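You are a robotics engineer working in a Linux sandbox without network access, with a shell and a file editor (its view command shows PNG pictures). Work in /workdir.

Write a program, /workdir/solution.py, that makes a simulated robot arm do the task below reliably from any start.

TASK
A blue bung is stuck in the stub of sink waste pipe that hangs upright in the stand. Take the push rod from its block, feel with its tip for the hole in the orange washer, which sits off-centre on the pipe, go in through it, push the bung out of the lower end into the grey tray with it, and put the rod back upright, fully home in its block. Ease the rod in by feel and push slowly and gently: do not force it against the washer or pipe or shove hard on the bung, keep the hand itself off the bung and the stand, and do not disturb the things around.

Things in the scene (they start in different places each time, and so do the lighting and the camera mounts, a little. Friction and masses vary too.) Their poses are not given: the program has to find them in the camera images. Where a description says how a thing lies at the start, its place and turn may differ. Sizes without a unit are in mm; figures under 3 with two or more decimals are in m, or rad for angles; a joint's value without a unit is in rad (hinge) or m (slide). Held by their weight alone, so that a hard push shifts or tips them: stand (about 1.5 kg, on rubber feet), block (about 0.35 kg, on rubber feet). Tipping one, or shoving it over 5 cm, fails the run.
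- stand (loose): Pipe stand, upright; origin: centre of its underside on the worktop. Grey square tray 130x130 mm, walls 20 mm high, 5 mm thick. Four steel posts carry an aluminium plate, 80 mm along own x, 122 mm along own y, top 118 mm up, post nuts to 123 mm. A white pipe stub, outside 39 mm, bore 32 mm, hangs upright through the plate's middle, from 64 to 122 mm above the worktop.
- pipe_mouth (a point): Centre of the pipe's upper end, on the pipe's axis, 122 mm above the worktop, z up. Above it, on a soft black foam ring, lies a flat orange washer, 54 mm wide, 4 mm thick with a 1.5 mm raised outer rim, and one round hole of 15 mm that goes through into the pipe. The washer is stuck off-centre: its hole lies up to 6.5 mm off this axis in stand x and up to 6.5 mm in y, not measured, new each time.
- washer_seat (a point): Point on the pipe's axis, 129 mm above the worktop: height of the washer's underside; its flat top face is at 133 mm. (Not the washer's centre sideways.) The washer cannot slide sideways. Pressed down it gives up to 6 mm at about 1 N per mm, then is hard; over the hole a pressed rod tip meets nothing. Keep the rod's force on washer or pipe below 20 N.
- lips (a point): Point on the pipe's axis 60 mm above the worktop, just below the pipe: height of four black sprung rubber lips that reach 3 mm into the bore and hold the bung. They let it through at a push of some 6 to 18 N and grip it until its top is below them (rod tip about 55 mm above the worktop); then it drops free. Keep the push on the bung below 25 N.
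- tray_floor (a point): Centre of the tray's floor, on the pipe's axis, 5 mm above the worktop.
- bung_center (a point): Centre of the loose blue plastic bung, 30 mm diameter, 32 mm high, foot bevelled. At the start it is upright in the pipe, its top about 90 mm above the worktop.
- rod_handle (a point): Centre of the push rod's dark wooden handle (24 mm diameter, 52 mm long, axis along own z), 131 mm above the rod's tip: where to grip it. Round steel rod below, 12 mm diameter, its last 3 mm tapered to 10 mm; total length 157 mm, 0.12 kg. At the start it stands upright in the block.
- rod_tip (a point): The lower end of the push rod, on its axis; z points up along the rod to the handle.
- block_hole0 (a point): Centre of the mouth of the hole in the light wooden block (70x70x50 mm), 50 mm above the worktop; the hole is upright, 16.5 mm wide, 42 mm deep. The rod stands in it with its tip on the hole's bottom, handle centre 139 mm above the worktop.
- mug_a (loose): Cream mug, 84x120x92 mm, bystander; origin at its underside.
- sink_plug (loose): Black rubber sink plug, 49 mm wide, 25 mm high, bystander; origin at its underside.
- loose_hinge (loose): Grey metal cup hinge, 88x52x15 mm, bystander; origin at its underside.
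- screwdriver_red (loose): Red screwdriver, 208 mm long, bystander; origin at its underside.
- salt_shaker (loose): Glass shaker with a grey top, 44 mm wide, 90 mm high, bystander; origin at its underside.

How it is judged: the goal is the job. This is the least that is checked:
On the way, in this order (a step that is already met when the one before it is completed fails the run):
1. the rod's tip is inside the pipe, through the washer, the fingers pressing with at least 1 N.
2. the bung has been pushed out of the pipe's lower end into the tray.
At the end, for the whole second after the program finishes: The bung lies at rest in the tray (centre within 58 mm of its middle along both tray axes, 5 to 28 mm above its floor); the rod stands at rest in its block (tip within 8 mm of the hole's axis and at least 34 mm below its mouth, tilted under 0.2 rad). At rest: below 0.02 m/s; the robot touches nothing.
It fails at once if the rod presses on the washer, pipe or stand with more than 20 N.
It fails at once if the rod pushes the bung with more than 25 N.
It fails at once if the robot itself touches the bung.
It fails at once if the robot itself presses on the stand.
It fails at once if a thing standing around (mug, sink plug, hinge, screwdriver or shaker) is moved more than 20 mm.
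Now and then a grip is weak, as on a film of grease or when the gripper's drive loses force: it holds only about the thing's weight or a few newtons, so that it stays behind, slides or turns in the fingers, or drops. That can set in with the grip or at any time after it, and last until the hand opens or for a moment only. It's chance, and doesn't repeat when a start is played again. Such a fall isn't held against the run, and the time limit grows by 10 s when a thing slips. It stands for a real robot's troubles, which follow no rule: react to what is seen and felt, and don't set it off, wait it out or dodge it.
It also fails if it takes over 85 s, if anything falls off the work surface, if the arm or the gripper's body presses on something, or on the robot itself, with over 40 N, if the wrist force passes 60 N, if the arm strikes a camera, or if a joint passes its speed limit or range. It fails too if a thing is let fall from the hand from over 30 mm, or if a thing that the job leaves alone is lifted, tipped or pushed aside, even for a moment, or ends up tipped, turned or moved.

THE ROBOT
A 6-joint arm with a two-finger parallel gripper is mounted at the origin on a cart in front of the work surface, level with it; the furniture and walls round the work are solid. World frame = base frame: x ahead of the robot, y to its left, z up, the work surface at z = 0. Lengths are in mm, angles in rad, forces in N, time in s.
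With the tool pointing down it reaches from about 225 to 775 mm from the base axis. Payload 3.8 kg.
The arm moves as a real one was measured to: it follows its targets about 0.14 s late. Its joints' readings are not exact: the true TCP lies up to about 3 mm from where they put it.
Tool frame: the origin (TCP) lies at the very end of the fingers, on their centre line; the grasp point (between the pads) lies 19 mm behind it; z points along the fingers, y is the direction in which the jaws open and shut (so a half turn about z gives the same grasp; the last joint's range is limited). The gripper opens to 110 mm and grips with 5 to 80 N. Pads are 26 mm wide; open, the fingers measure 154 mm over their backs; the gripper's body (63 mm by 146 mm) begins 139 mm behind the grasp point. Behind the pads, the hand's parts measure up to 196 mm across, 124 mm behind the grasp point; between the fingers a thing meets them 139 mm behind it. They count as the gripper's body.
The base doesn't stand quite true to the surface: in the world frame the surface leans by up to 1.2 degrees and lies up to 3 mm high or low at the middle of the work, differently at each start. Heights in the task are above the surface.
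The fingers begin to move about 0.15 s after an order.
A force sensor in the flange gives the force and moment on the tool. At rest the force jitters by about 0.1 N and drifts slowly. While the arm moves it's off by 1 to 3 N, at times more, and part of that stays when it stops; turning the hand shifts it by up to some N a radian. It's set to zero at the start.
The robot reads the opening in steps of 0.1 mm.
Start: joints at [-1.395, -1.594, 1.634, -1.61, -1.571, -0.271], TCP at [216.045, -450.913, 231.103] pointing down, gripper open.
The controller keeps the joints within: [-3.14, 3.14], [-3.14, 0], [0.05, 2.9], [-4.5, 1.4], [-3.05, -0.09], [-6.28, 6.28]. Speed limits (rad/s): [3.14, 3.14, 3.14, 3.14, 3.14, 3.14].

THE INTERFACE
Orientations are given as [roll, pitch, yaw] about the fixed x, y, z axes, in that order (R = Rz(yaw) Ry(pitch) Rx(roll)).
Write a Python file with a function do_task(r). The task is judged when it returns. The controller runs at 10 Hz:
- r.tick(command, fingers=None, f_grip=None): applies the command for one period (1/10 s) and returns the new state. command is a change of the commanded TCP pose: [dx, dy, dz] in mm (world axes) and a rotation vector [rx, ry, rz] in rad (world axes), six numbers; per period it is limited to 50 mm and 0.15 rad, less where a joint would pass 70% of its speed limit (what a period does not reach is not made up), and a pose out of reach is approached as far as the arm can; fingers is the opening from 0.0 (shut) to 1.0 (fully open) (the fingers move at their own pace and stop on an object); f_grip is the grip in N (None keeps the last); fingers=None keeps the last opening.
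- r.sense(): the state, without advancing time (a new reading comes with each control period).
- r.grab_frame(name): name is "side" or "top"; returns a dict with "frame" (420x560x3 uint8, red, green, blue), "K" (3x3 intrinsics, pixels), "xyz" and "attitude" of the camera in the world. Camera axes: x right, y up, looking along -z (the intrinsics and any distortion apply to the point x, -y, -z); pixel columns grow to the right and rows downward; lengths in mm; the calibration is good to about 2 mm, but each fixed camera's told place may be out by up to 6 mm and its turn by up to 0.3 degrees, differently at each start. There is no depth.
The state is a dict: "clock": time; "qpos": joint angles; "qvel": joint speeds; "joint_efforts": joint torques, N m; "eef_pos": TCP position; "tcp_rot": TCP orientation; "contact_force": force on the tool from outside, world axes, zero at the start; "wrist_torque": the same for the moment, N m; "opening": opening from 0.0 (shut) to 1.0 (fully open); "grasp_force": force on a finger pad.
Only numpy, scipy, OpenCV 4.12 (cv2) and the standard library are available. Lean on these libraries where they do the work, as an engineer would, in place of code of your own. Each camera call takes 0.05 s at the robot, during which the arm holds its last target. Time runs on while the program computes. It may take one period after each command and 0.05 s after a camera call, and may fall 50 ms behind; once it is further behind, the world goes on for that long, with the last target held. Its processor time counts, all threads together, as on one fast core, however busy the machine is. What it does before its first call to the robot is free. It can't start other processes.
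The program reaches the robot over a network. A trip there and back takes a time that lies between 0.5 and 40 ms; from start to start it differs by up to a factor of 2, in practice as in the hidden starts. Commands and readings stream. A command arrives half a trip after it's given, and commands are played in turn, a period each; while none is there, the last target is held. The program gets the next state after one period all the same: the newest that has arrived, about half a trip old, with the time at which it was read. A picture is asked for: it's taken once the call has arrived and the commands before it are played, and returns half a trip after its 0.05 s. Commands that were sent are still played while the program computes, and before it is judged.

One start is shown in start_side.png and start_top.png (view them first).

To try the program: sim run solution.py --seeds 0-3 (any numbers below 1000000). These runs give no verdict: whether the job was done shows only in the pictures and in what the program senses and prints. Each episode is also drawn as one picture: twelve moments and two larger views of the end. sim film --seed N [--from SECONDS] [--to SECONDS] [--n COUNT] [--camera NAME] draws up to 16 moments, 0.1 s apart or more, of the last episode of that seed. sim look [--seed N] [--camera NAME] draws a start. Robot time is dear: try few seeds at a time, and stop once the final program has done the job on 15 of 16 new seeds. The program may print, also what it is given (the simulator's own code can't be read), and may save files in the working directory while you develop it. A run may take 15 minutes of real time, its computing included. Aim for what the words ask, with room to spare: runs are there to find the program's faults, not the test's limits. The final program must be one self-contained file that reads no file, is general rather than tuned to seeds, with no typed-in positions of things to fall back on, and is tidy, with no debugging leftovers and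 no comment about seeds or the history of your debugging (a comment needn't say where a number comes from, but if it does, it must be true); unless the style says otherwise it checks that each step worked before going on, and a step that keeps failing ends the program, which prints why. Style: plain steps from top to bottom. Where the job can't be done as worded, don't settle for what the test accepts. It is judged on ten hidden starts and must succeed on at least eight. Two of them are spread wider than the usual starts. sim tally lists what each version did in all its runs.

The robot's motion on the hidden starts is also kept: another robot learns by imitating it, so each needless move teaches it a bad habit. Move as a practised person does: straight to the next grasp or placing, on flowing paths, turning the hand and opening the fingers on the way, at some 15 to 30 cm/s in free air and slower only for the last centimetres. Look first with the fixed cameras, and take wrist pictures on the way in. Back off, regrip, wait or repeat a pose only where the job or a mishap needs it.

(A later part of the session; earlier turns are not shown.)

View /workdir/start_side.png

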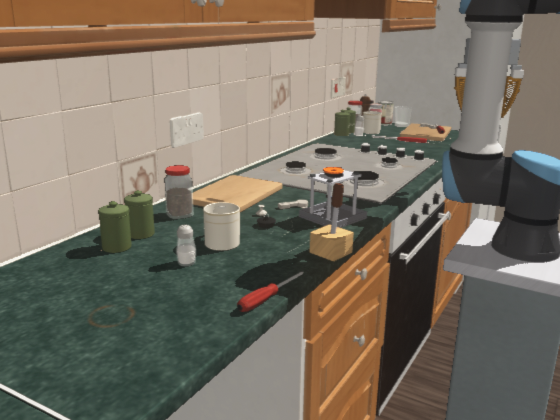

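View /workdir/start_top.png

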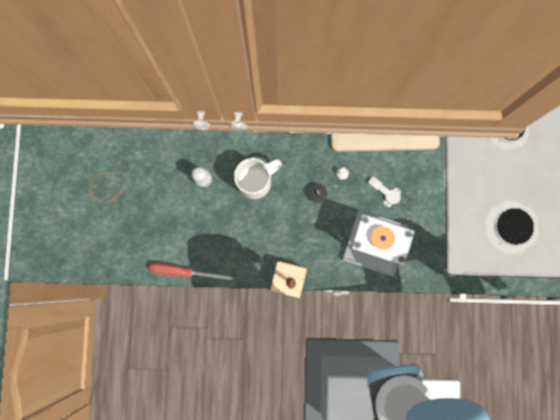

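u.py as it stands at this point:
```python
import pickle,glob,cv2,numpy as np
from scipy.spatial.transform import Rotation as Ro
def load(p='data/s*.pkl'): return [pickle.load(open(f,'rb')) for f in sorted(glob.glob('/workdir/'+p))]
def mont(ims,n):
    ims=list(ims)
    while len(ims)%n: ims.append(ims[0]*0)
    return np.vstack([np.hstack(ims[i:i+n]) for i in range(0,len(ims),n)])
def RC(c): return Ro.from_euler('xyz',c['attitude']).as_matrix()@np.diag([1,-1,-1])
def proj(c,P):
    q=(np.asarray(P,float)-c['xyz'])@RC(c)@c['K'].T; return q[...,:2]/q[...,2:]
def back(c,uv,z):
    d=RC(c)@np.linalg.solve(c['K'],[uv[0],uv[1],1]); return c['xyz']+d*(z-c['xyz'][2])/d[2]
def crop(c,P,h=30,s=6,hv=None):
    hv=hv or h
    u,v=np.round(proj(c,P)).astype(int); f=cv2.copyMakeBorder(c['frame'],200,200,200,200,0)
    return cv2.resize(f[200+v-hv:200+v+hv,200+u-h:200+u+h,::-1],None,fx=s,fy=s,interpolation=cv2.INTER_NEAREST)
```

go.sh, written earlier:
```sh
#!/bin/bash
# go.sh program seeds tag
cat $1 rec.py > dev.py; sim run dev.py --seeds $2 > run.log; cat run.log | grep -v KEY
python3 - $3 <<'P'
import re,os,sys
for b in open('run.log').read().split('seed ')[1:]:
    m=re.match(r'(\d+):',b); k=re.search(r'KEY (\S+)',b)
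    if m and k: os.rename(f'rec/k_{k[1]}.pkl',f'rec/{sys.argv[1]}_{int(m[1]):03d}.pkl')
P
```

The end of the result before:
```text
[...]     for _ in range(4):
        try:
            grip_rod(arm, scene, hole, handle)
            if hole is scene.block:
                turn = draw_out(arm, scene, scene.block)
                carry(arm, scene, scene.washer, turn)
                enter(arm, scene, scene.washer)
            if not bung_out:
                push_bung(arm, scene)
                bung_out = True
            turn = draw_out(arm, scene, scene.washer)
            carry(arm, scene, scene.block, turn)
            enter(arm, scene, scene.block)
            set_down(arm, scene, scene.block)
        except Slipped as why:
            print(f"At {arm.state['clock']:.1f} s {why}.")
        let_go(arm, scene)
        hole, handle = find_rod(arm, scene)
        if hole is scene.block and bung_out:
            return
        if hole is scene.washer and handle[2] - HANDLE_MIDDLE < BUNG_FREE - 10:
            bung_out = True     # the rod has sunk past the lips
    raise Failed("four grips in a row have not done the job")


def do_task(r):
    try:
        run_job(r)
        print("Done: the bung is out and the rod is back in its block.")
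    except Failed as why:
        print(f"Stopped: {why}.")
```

```bash
cd /workdir; cat > post.py <<'E'

_do1=do_task
def do_task(r):
    _do1(r)
    for k in range(7): r.grab_frame('side'); r.tick([0]*6)
E
cat > off.py <<'E'

bung_in_tray=lambda *a: False
_fi=feel_in
def feel_in(arm,scene,hole):
    d=(6*scene.along-4*scene.across) if hole is scene.washer else (-4*scene.along+4*scene.across)
    arm.glide([arm.target+d]); arm.wait(2); arm.tare()
    return _fi(arm,scene,hole)
E
cat tr.py post.py > t.py; ./go.sh t.py 26-29 p | grep -v -e drawn -e shaft; cat tr.py off.py post.py > t.py; ./go.sh t.py 30-31 p | grep -v -e drawn -e shaft;  (cat tr.py inj.py post.py; echo "MODE='part'") > t.py;  ./go.sh t.py 32 p | grep -v -e drawn
cat > tv9.py <<'E'
from u import *
np.set_printoptions(precision=2,suppress=True,linewidth=200)
for fn in sorted(glob.glob('rec/p_*')):
    F=pickle.load(open(fn,'rb'))['frames'][-8:]; B=[];H=[]
    u,v=proj(F[0],F[0]['state']['eef_pos']-[0,0,55]).astype(int)
    for f in F:
        r,g,b=cv2.split(f['frame'].astype(np.float32)); m=np.zeros_like(r); m[150:280,230:400]=((b>1.6*r)&(b>1.3*g))[150:280,230:400]
        M=cv2.moments(m); B.append([M['m10']/(M['m00']+1e-9),M['m01']/(M['m00']+1e-9)])
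        M=cv2.moments(((r>1.25*g)&(g<100))[v-8:v+8,u-14:u+14].astype(np.float32)); H.append(M['m10']/(M['m00']+1e-9))
    print(fn,'bung px/step',np.linalg.norm(np.diff(B,axis=0),axis=1),'handle',np.diff(H))
E
python3 tv9.py; python3 pl.py rec/p_03*
```

View /workdir/pics/a.png

```text
seed 26: ran (29.86 s, 0.05 s of it while the program computed)
  peaks (forces smoothed over 0.04 s; joint_speed as a share of its limit): {'wrist_N': 5.21, 'joint_speed': 0.24}
  printed:
      feel_in 8.3-10.2 along 0.3 across 0.0
      bung_in_tray False
      set_down 15.9 z 45.0
    At 15.9 s the push has not got the bung out.
      find_rod (array([528.74,  27.13, 133.  ]), array([527.86,  26.65, 160.  ]))
      feel_in 22.5-24.5 along 0.3 across 0.3
      set_down 26.3 z 8.3
      find_rod (array([488.92, 321.79,  50.  ]), array([488.92, 321.79, 139.  ]))
    Done: the bung is out and the rod is back in its block.
seed 27: ran (25.78 s, 0.05 s of it while the program computed)
  peaks (forces smoothed over 0.04 s; joint_speed as a share of its limit): {'wrist_N': 9.17, 'joint_speed': 0.24}
  printed:
      feel_in 8.3-10.2 along 0.1 across -0.0
      bung_in_tray True
      feel_in 18.5-20.4 along 0.0 across 0.0
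      set_down 22.3 z 7.8
      find_rod (array([492.54, 363.08,  50.  ]), array([491.67, 362.58, 139.  ]))
    Done: the bung is out and the rod is back in its block.
seed 28: ran (26.7 s, 0.06 s of it while the program computed)
  peaks (forces smoothed over 0.04 s; joint_speed as a share of its limit): {'wrist_N': 6.23, 'joint_speed': 0.25}
  printed:
      feel_in 8.7-10.6 along 0.0 across 0.0
      bung_in_tray True
      feel_in 19.5-21.4 along 0.0 across 0.0
      set_down 23.2 z 8.0
      find_rod (array([494.7 , 406.88,  50.  ]), array([493.84, 406.38, 139.  ]))
    Done: the bung is out and the rod is back in its block.
seed 29: ran (27.16 s)
  peaks (forces smoothed over 0.04 s; joint_speed as a share of its limit): {'wrist_N': 9.42, 'joint_speed': 0.25}
  printed:
      feel_in 8.0-9.9 along 0.8 across -0.1
      bung_in_tray True
      feel_in 18.0-19.9 along 0.0 across 0.0
      set_down 23.6 z -1.2
      find_rod (array([453.73, 336.82,  50.  ]), array([453.73, 336.82, 139.  ]))
    Done: the bung is out and the rod is back in its block.
4 run
seed 30: ran (29.55 s)
  peaks (forces smoothed over 0.04 s; joint_speed as a share of its limit): {'wrist_N': 16.72, 'joint_speed': 0.23}
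  printed:
      feel_in 7.7-11.0 along 3.0 across -3.0
      feel_in 19.2-24.1 along 0.9 across 3.0
      set_down 26.0 z 7.8
      find_rod (array([506.67, 244.94,  50.  ]), array([505.8 , 244.44, 139.  ]))
    Done: the bung is out and the rod is back in its block.
seed 31: ran (48.08 s)
  peaks (forces smoothed over 0.04 s; joint_speed as a share of its limit): {'wrist_N': 11.6, 'joint_speed': 0.24}
  printed:
      feel_in 8.1-23.1 along 0.0 across 0.0
      feel_in 25.3-29.1 along 6.2 across -0.9
      feel_in 37.5-42.1 along 0.9 across 4.4
      set_down 44.5 z 5.3
      find_rod (array([451.53, 223.34,  50.  ]), array([448.86, 221.97, 139.  ]))
    Done: the bung is out and the rod is back in its block.
2 run
seed 32: ran (34.69 s)
  peaks (forces smoothed over 0.04 s; joint_speed as a share of its limit): {'wrist_N': 14.14, 'joint_speed': 0.27}
  printed:
    INJECT part 4.6
      shaft [ -0.01 141.5   -1.  ]
      shaft [ -0.15 138.5   -0.54]
      feel_in 7.2-9.1 along 0.0 across 0.0
      set_down 12.1 z 2.2
    At 12.1 s the rod slid in the fingers as it was lifted.
      find_rod (array([406.16, 293.9 ,  50.  ]), array([405.26, 293.47, 139.  ]))
      shaft [ -0.38 123.5    0.2 ]
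      shaft [ -2.52 122.    -0.03]
      feel_in 16.9-18.8 along 0.0 across -0.0
      bung_in_tray True
      shaft [  0.38 123.5   -0.2 ]
      shaft [  0.64 122.    -0.2 ]
      feel_in 27.4-29.3 along 0.0 across 0.0
      set_down 31.2 z 7.8
      find_rod (array([406.16, 293.9 ,  50.  ]), array([404.36, 293.03, 139.  ]))
    Done: the bung is out and the rod is back in its block.
1 run
rec/p_026.pkl bung px/step [0.   0.1  0.12 0.21 0.06 0.09 0.18] handle [ 0.   -0.12  0.12 -0.12  0.09 -0.03 -0.03]
rec/p_027.pkl bung px/step [0.06 0.16 0.16 0.09 0.06 0.12 0.11] handle [ 0.05 -0.18  0.57 -0.08 -0.21  0.02  0.24]
rec/p_028.pkl bung px/step [0. 0. 0. 0. 0. 0. 0.] handle [ 0.08  0.   -0.07 -0.07  0.16  0.02 -0.1 ]
rec/p_029.pkl bung px/step [0.   0.1  0.16 0.05 0.06 0.18 0.11] handle [ 0.12 -0.59 -0.2   0.27  0.14 -0.28  0.04]
rec/p_030.pkl bung px/step [0.06 0.   0.06 0.06 0.05 0.05 0.05] handle [ 0.26 -0.26  0.11  0.26 -0.29  0.    0.13]
rec/p_031.pkl bung px/step [0.   0.05 0.   0.   0.06 0.05 0.07] handle [ 0.03 -0.08  0.    0.06 -0.12  0.06  0.08]
rec/p_032.pkl bung px/step [0. 0. 0. 0. 0. 0. 0.] handle [ 0.26 -0.03 -0.22 -0.03  0.19  0.06 -0.31]
```

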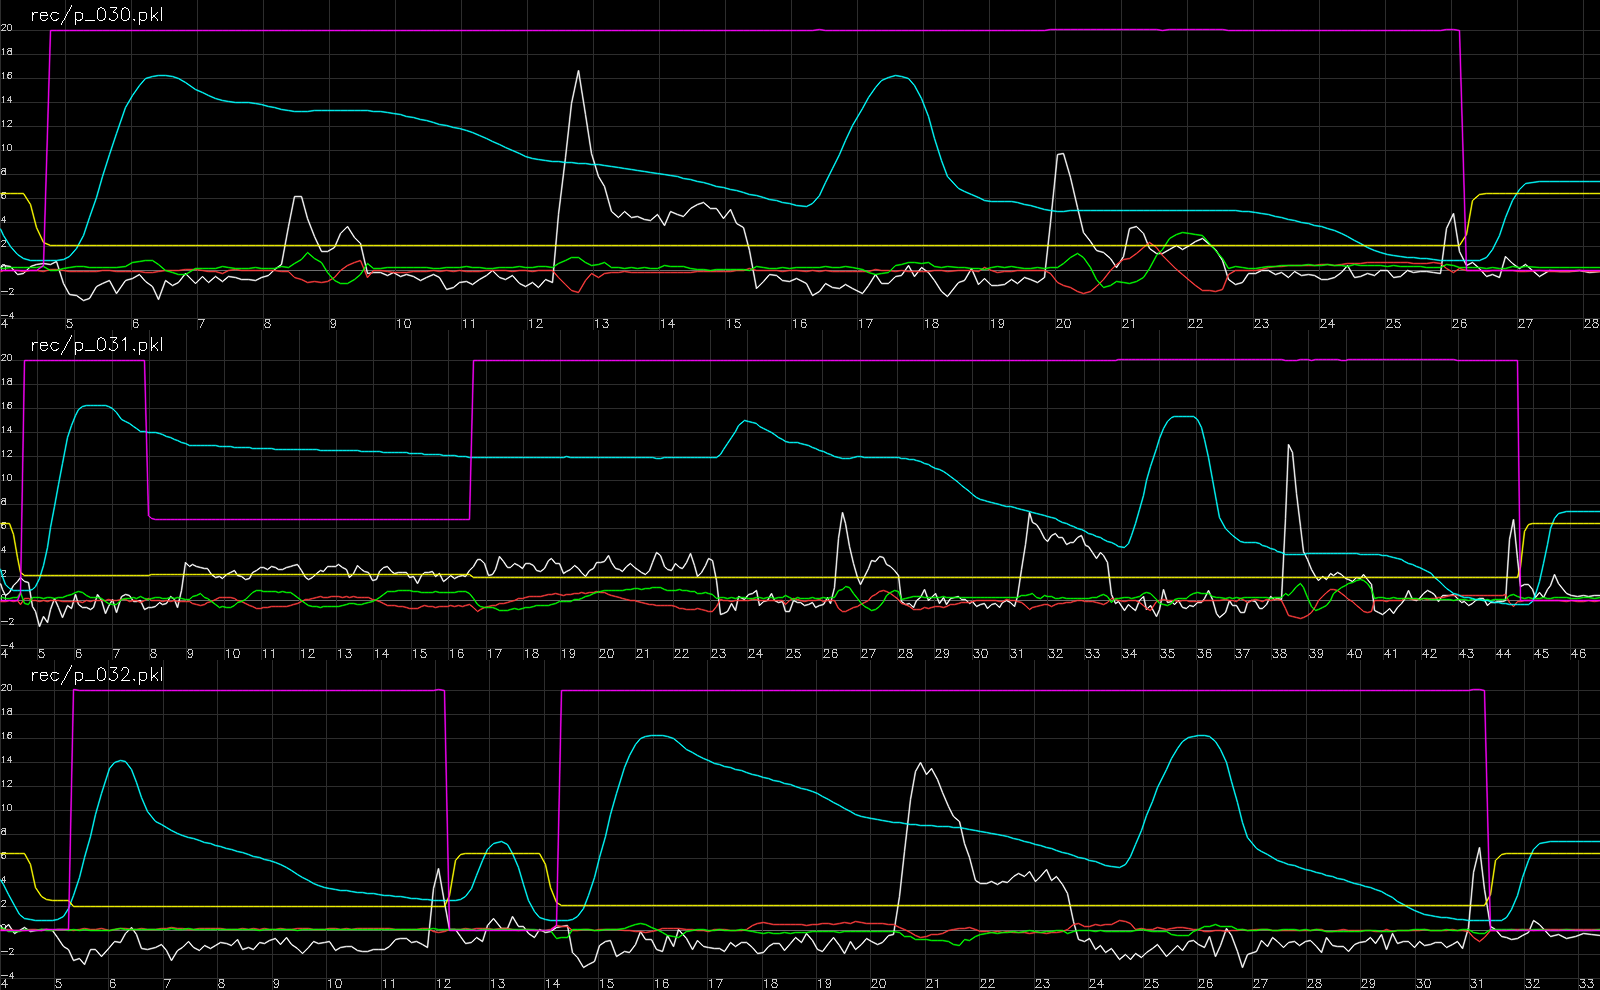

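```bash
cd /workdir; cat > tv9.py <<'E'
from u import *
import sys
np.set_printoptions(precision=2,suppress=True,linewidth=200)
ims=[]
for fn in sorted(glob.glob(sys.argv[1])):
    F=pickle.load(open(fn,'rb'))['frames'][-8:]
    u,v=proj(F[0],F[0]['state']['eef_pos']-[0,0,75]).astype(int)
    C=[f['frame'][v-30:v+35,u-14:u+14].astype(np.float32).mean(2) for f in F]; m=np.mean(C[1:],0)
    gx=np.gradient(m,axis=1)[8:30]; 
    print(fn,np.array([-((c*m.mean()/c.mean()-m)[8:30]*gx).sum()/(gx**2).sum() for c in C[1:]]))
    ims+=[cv2.resize(x.astype(np.uint8),None,fx=3,fy=3,interpolation=0) for x in [m]+[np.clip(128+4*(c*m.mean()/c.mean()-m),0,255) for c in C[1:]]]
cv2.imwrite('pics/b.png',mont(ims,16))
E
python3 pl.py rec/p_026* rec/p_029*; cp pics/b.png pics/c.png; python3 tv9.py 'rec/p_*'
```

View /workdir/pics/a.png

View /workdir/pics/b.png

View /workdir/pics/c.png

```text
rec/p_026.pkl [ 0.06 -0.05  0.06 -0.05  0.03 -0.02 -0.03]
rec/p_027.pkl [-0.28  0.02  0.27  0.08 -0.25 -0.07  0.22]
rec/p_028.pkl [ 0.01  0.02 -0.01 -0.02 -0.01  0.01  0.01]
rec/p_029.pkl [ 0.16 -0.01 -0.1   0.01  0.06 -0.05 -0.07]
rec/p_030.pkl [ 0.09 -0.04 -0.13  0.1  -0.05 -0.05  0.08]
rec/p_031.pkl [ 0.    0.    0.01  0.01 -0.03  0.01  0.01]
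rec/p_032.pkl [ 0.03  0.04 -0.02 -0.04  0.03  0.02 -0.07]
```

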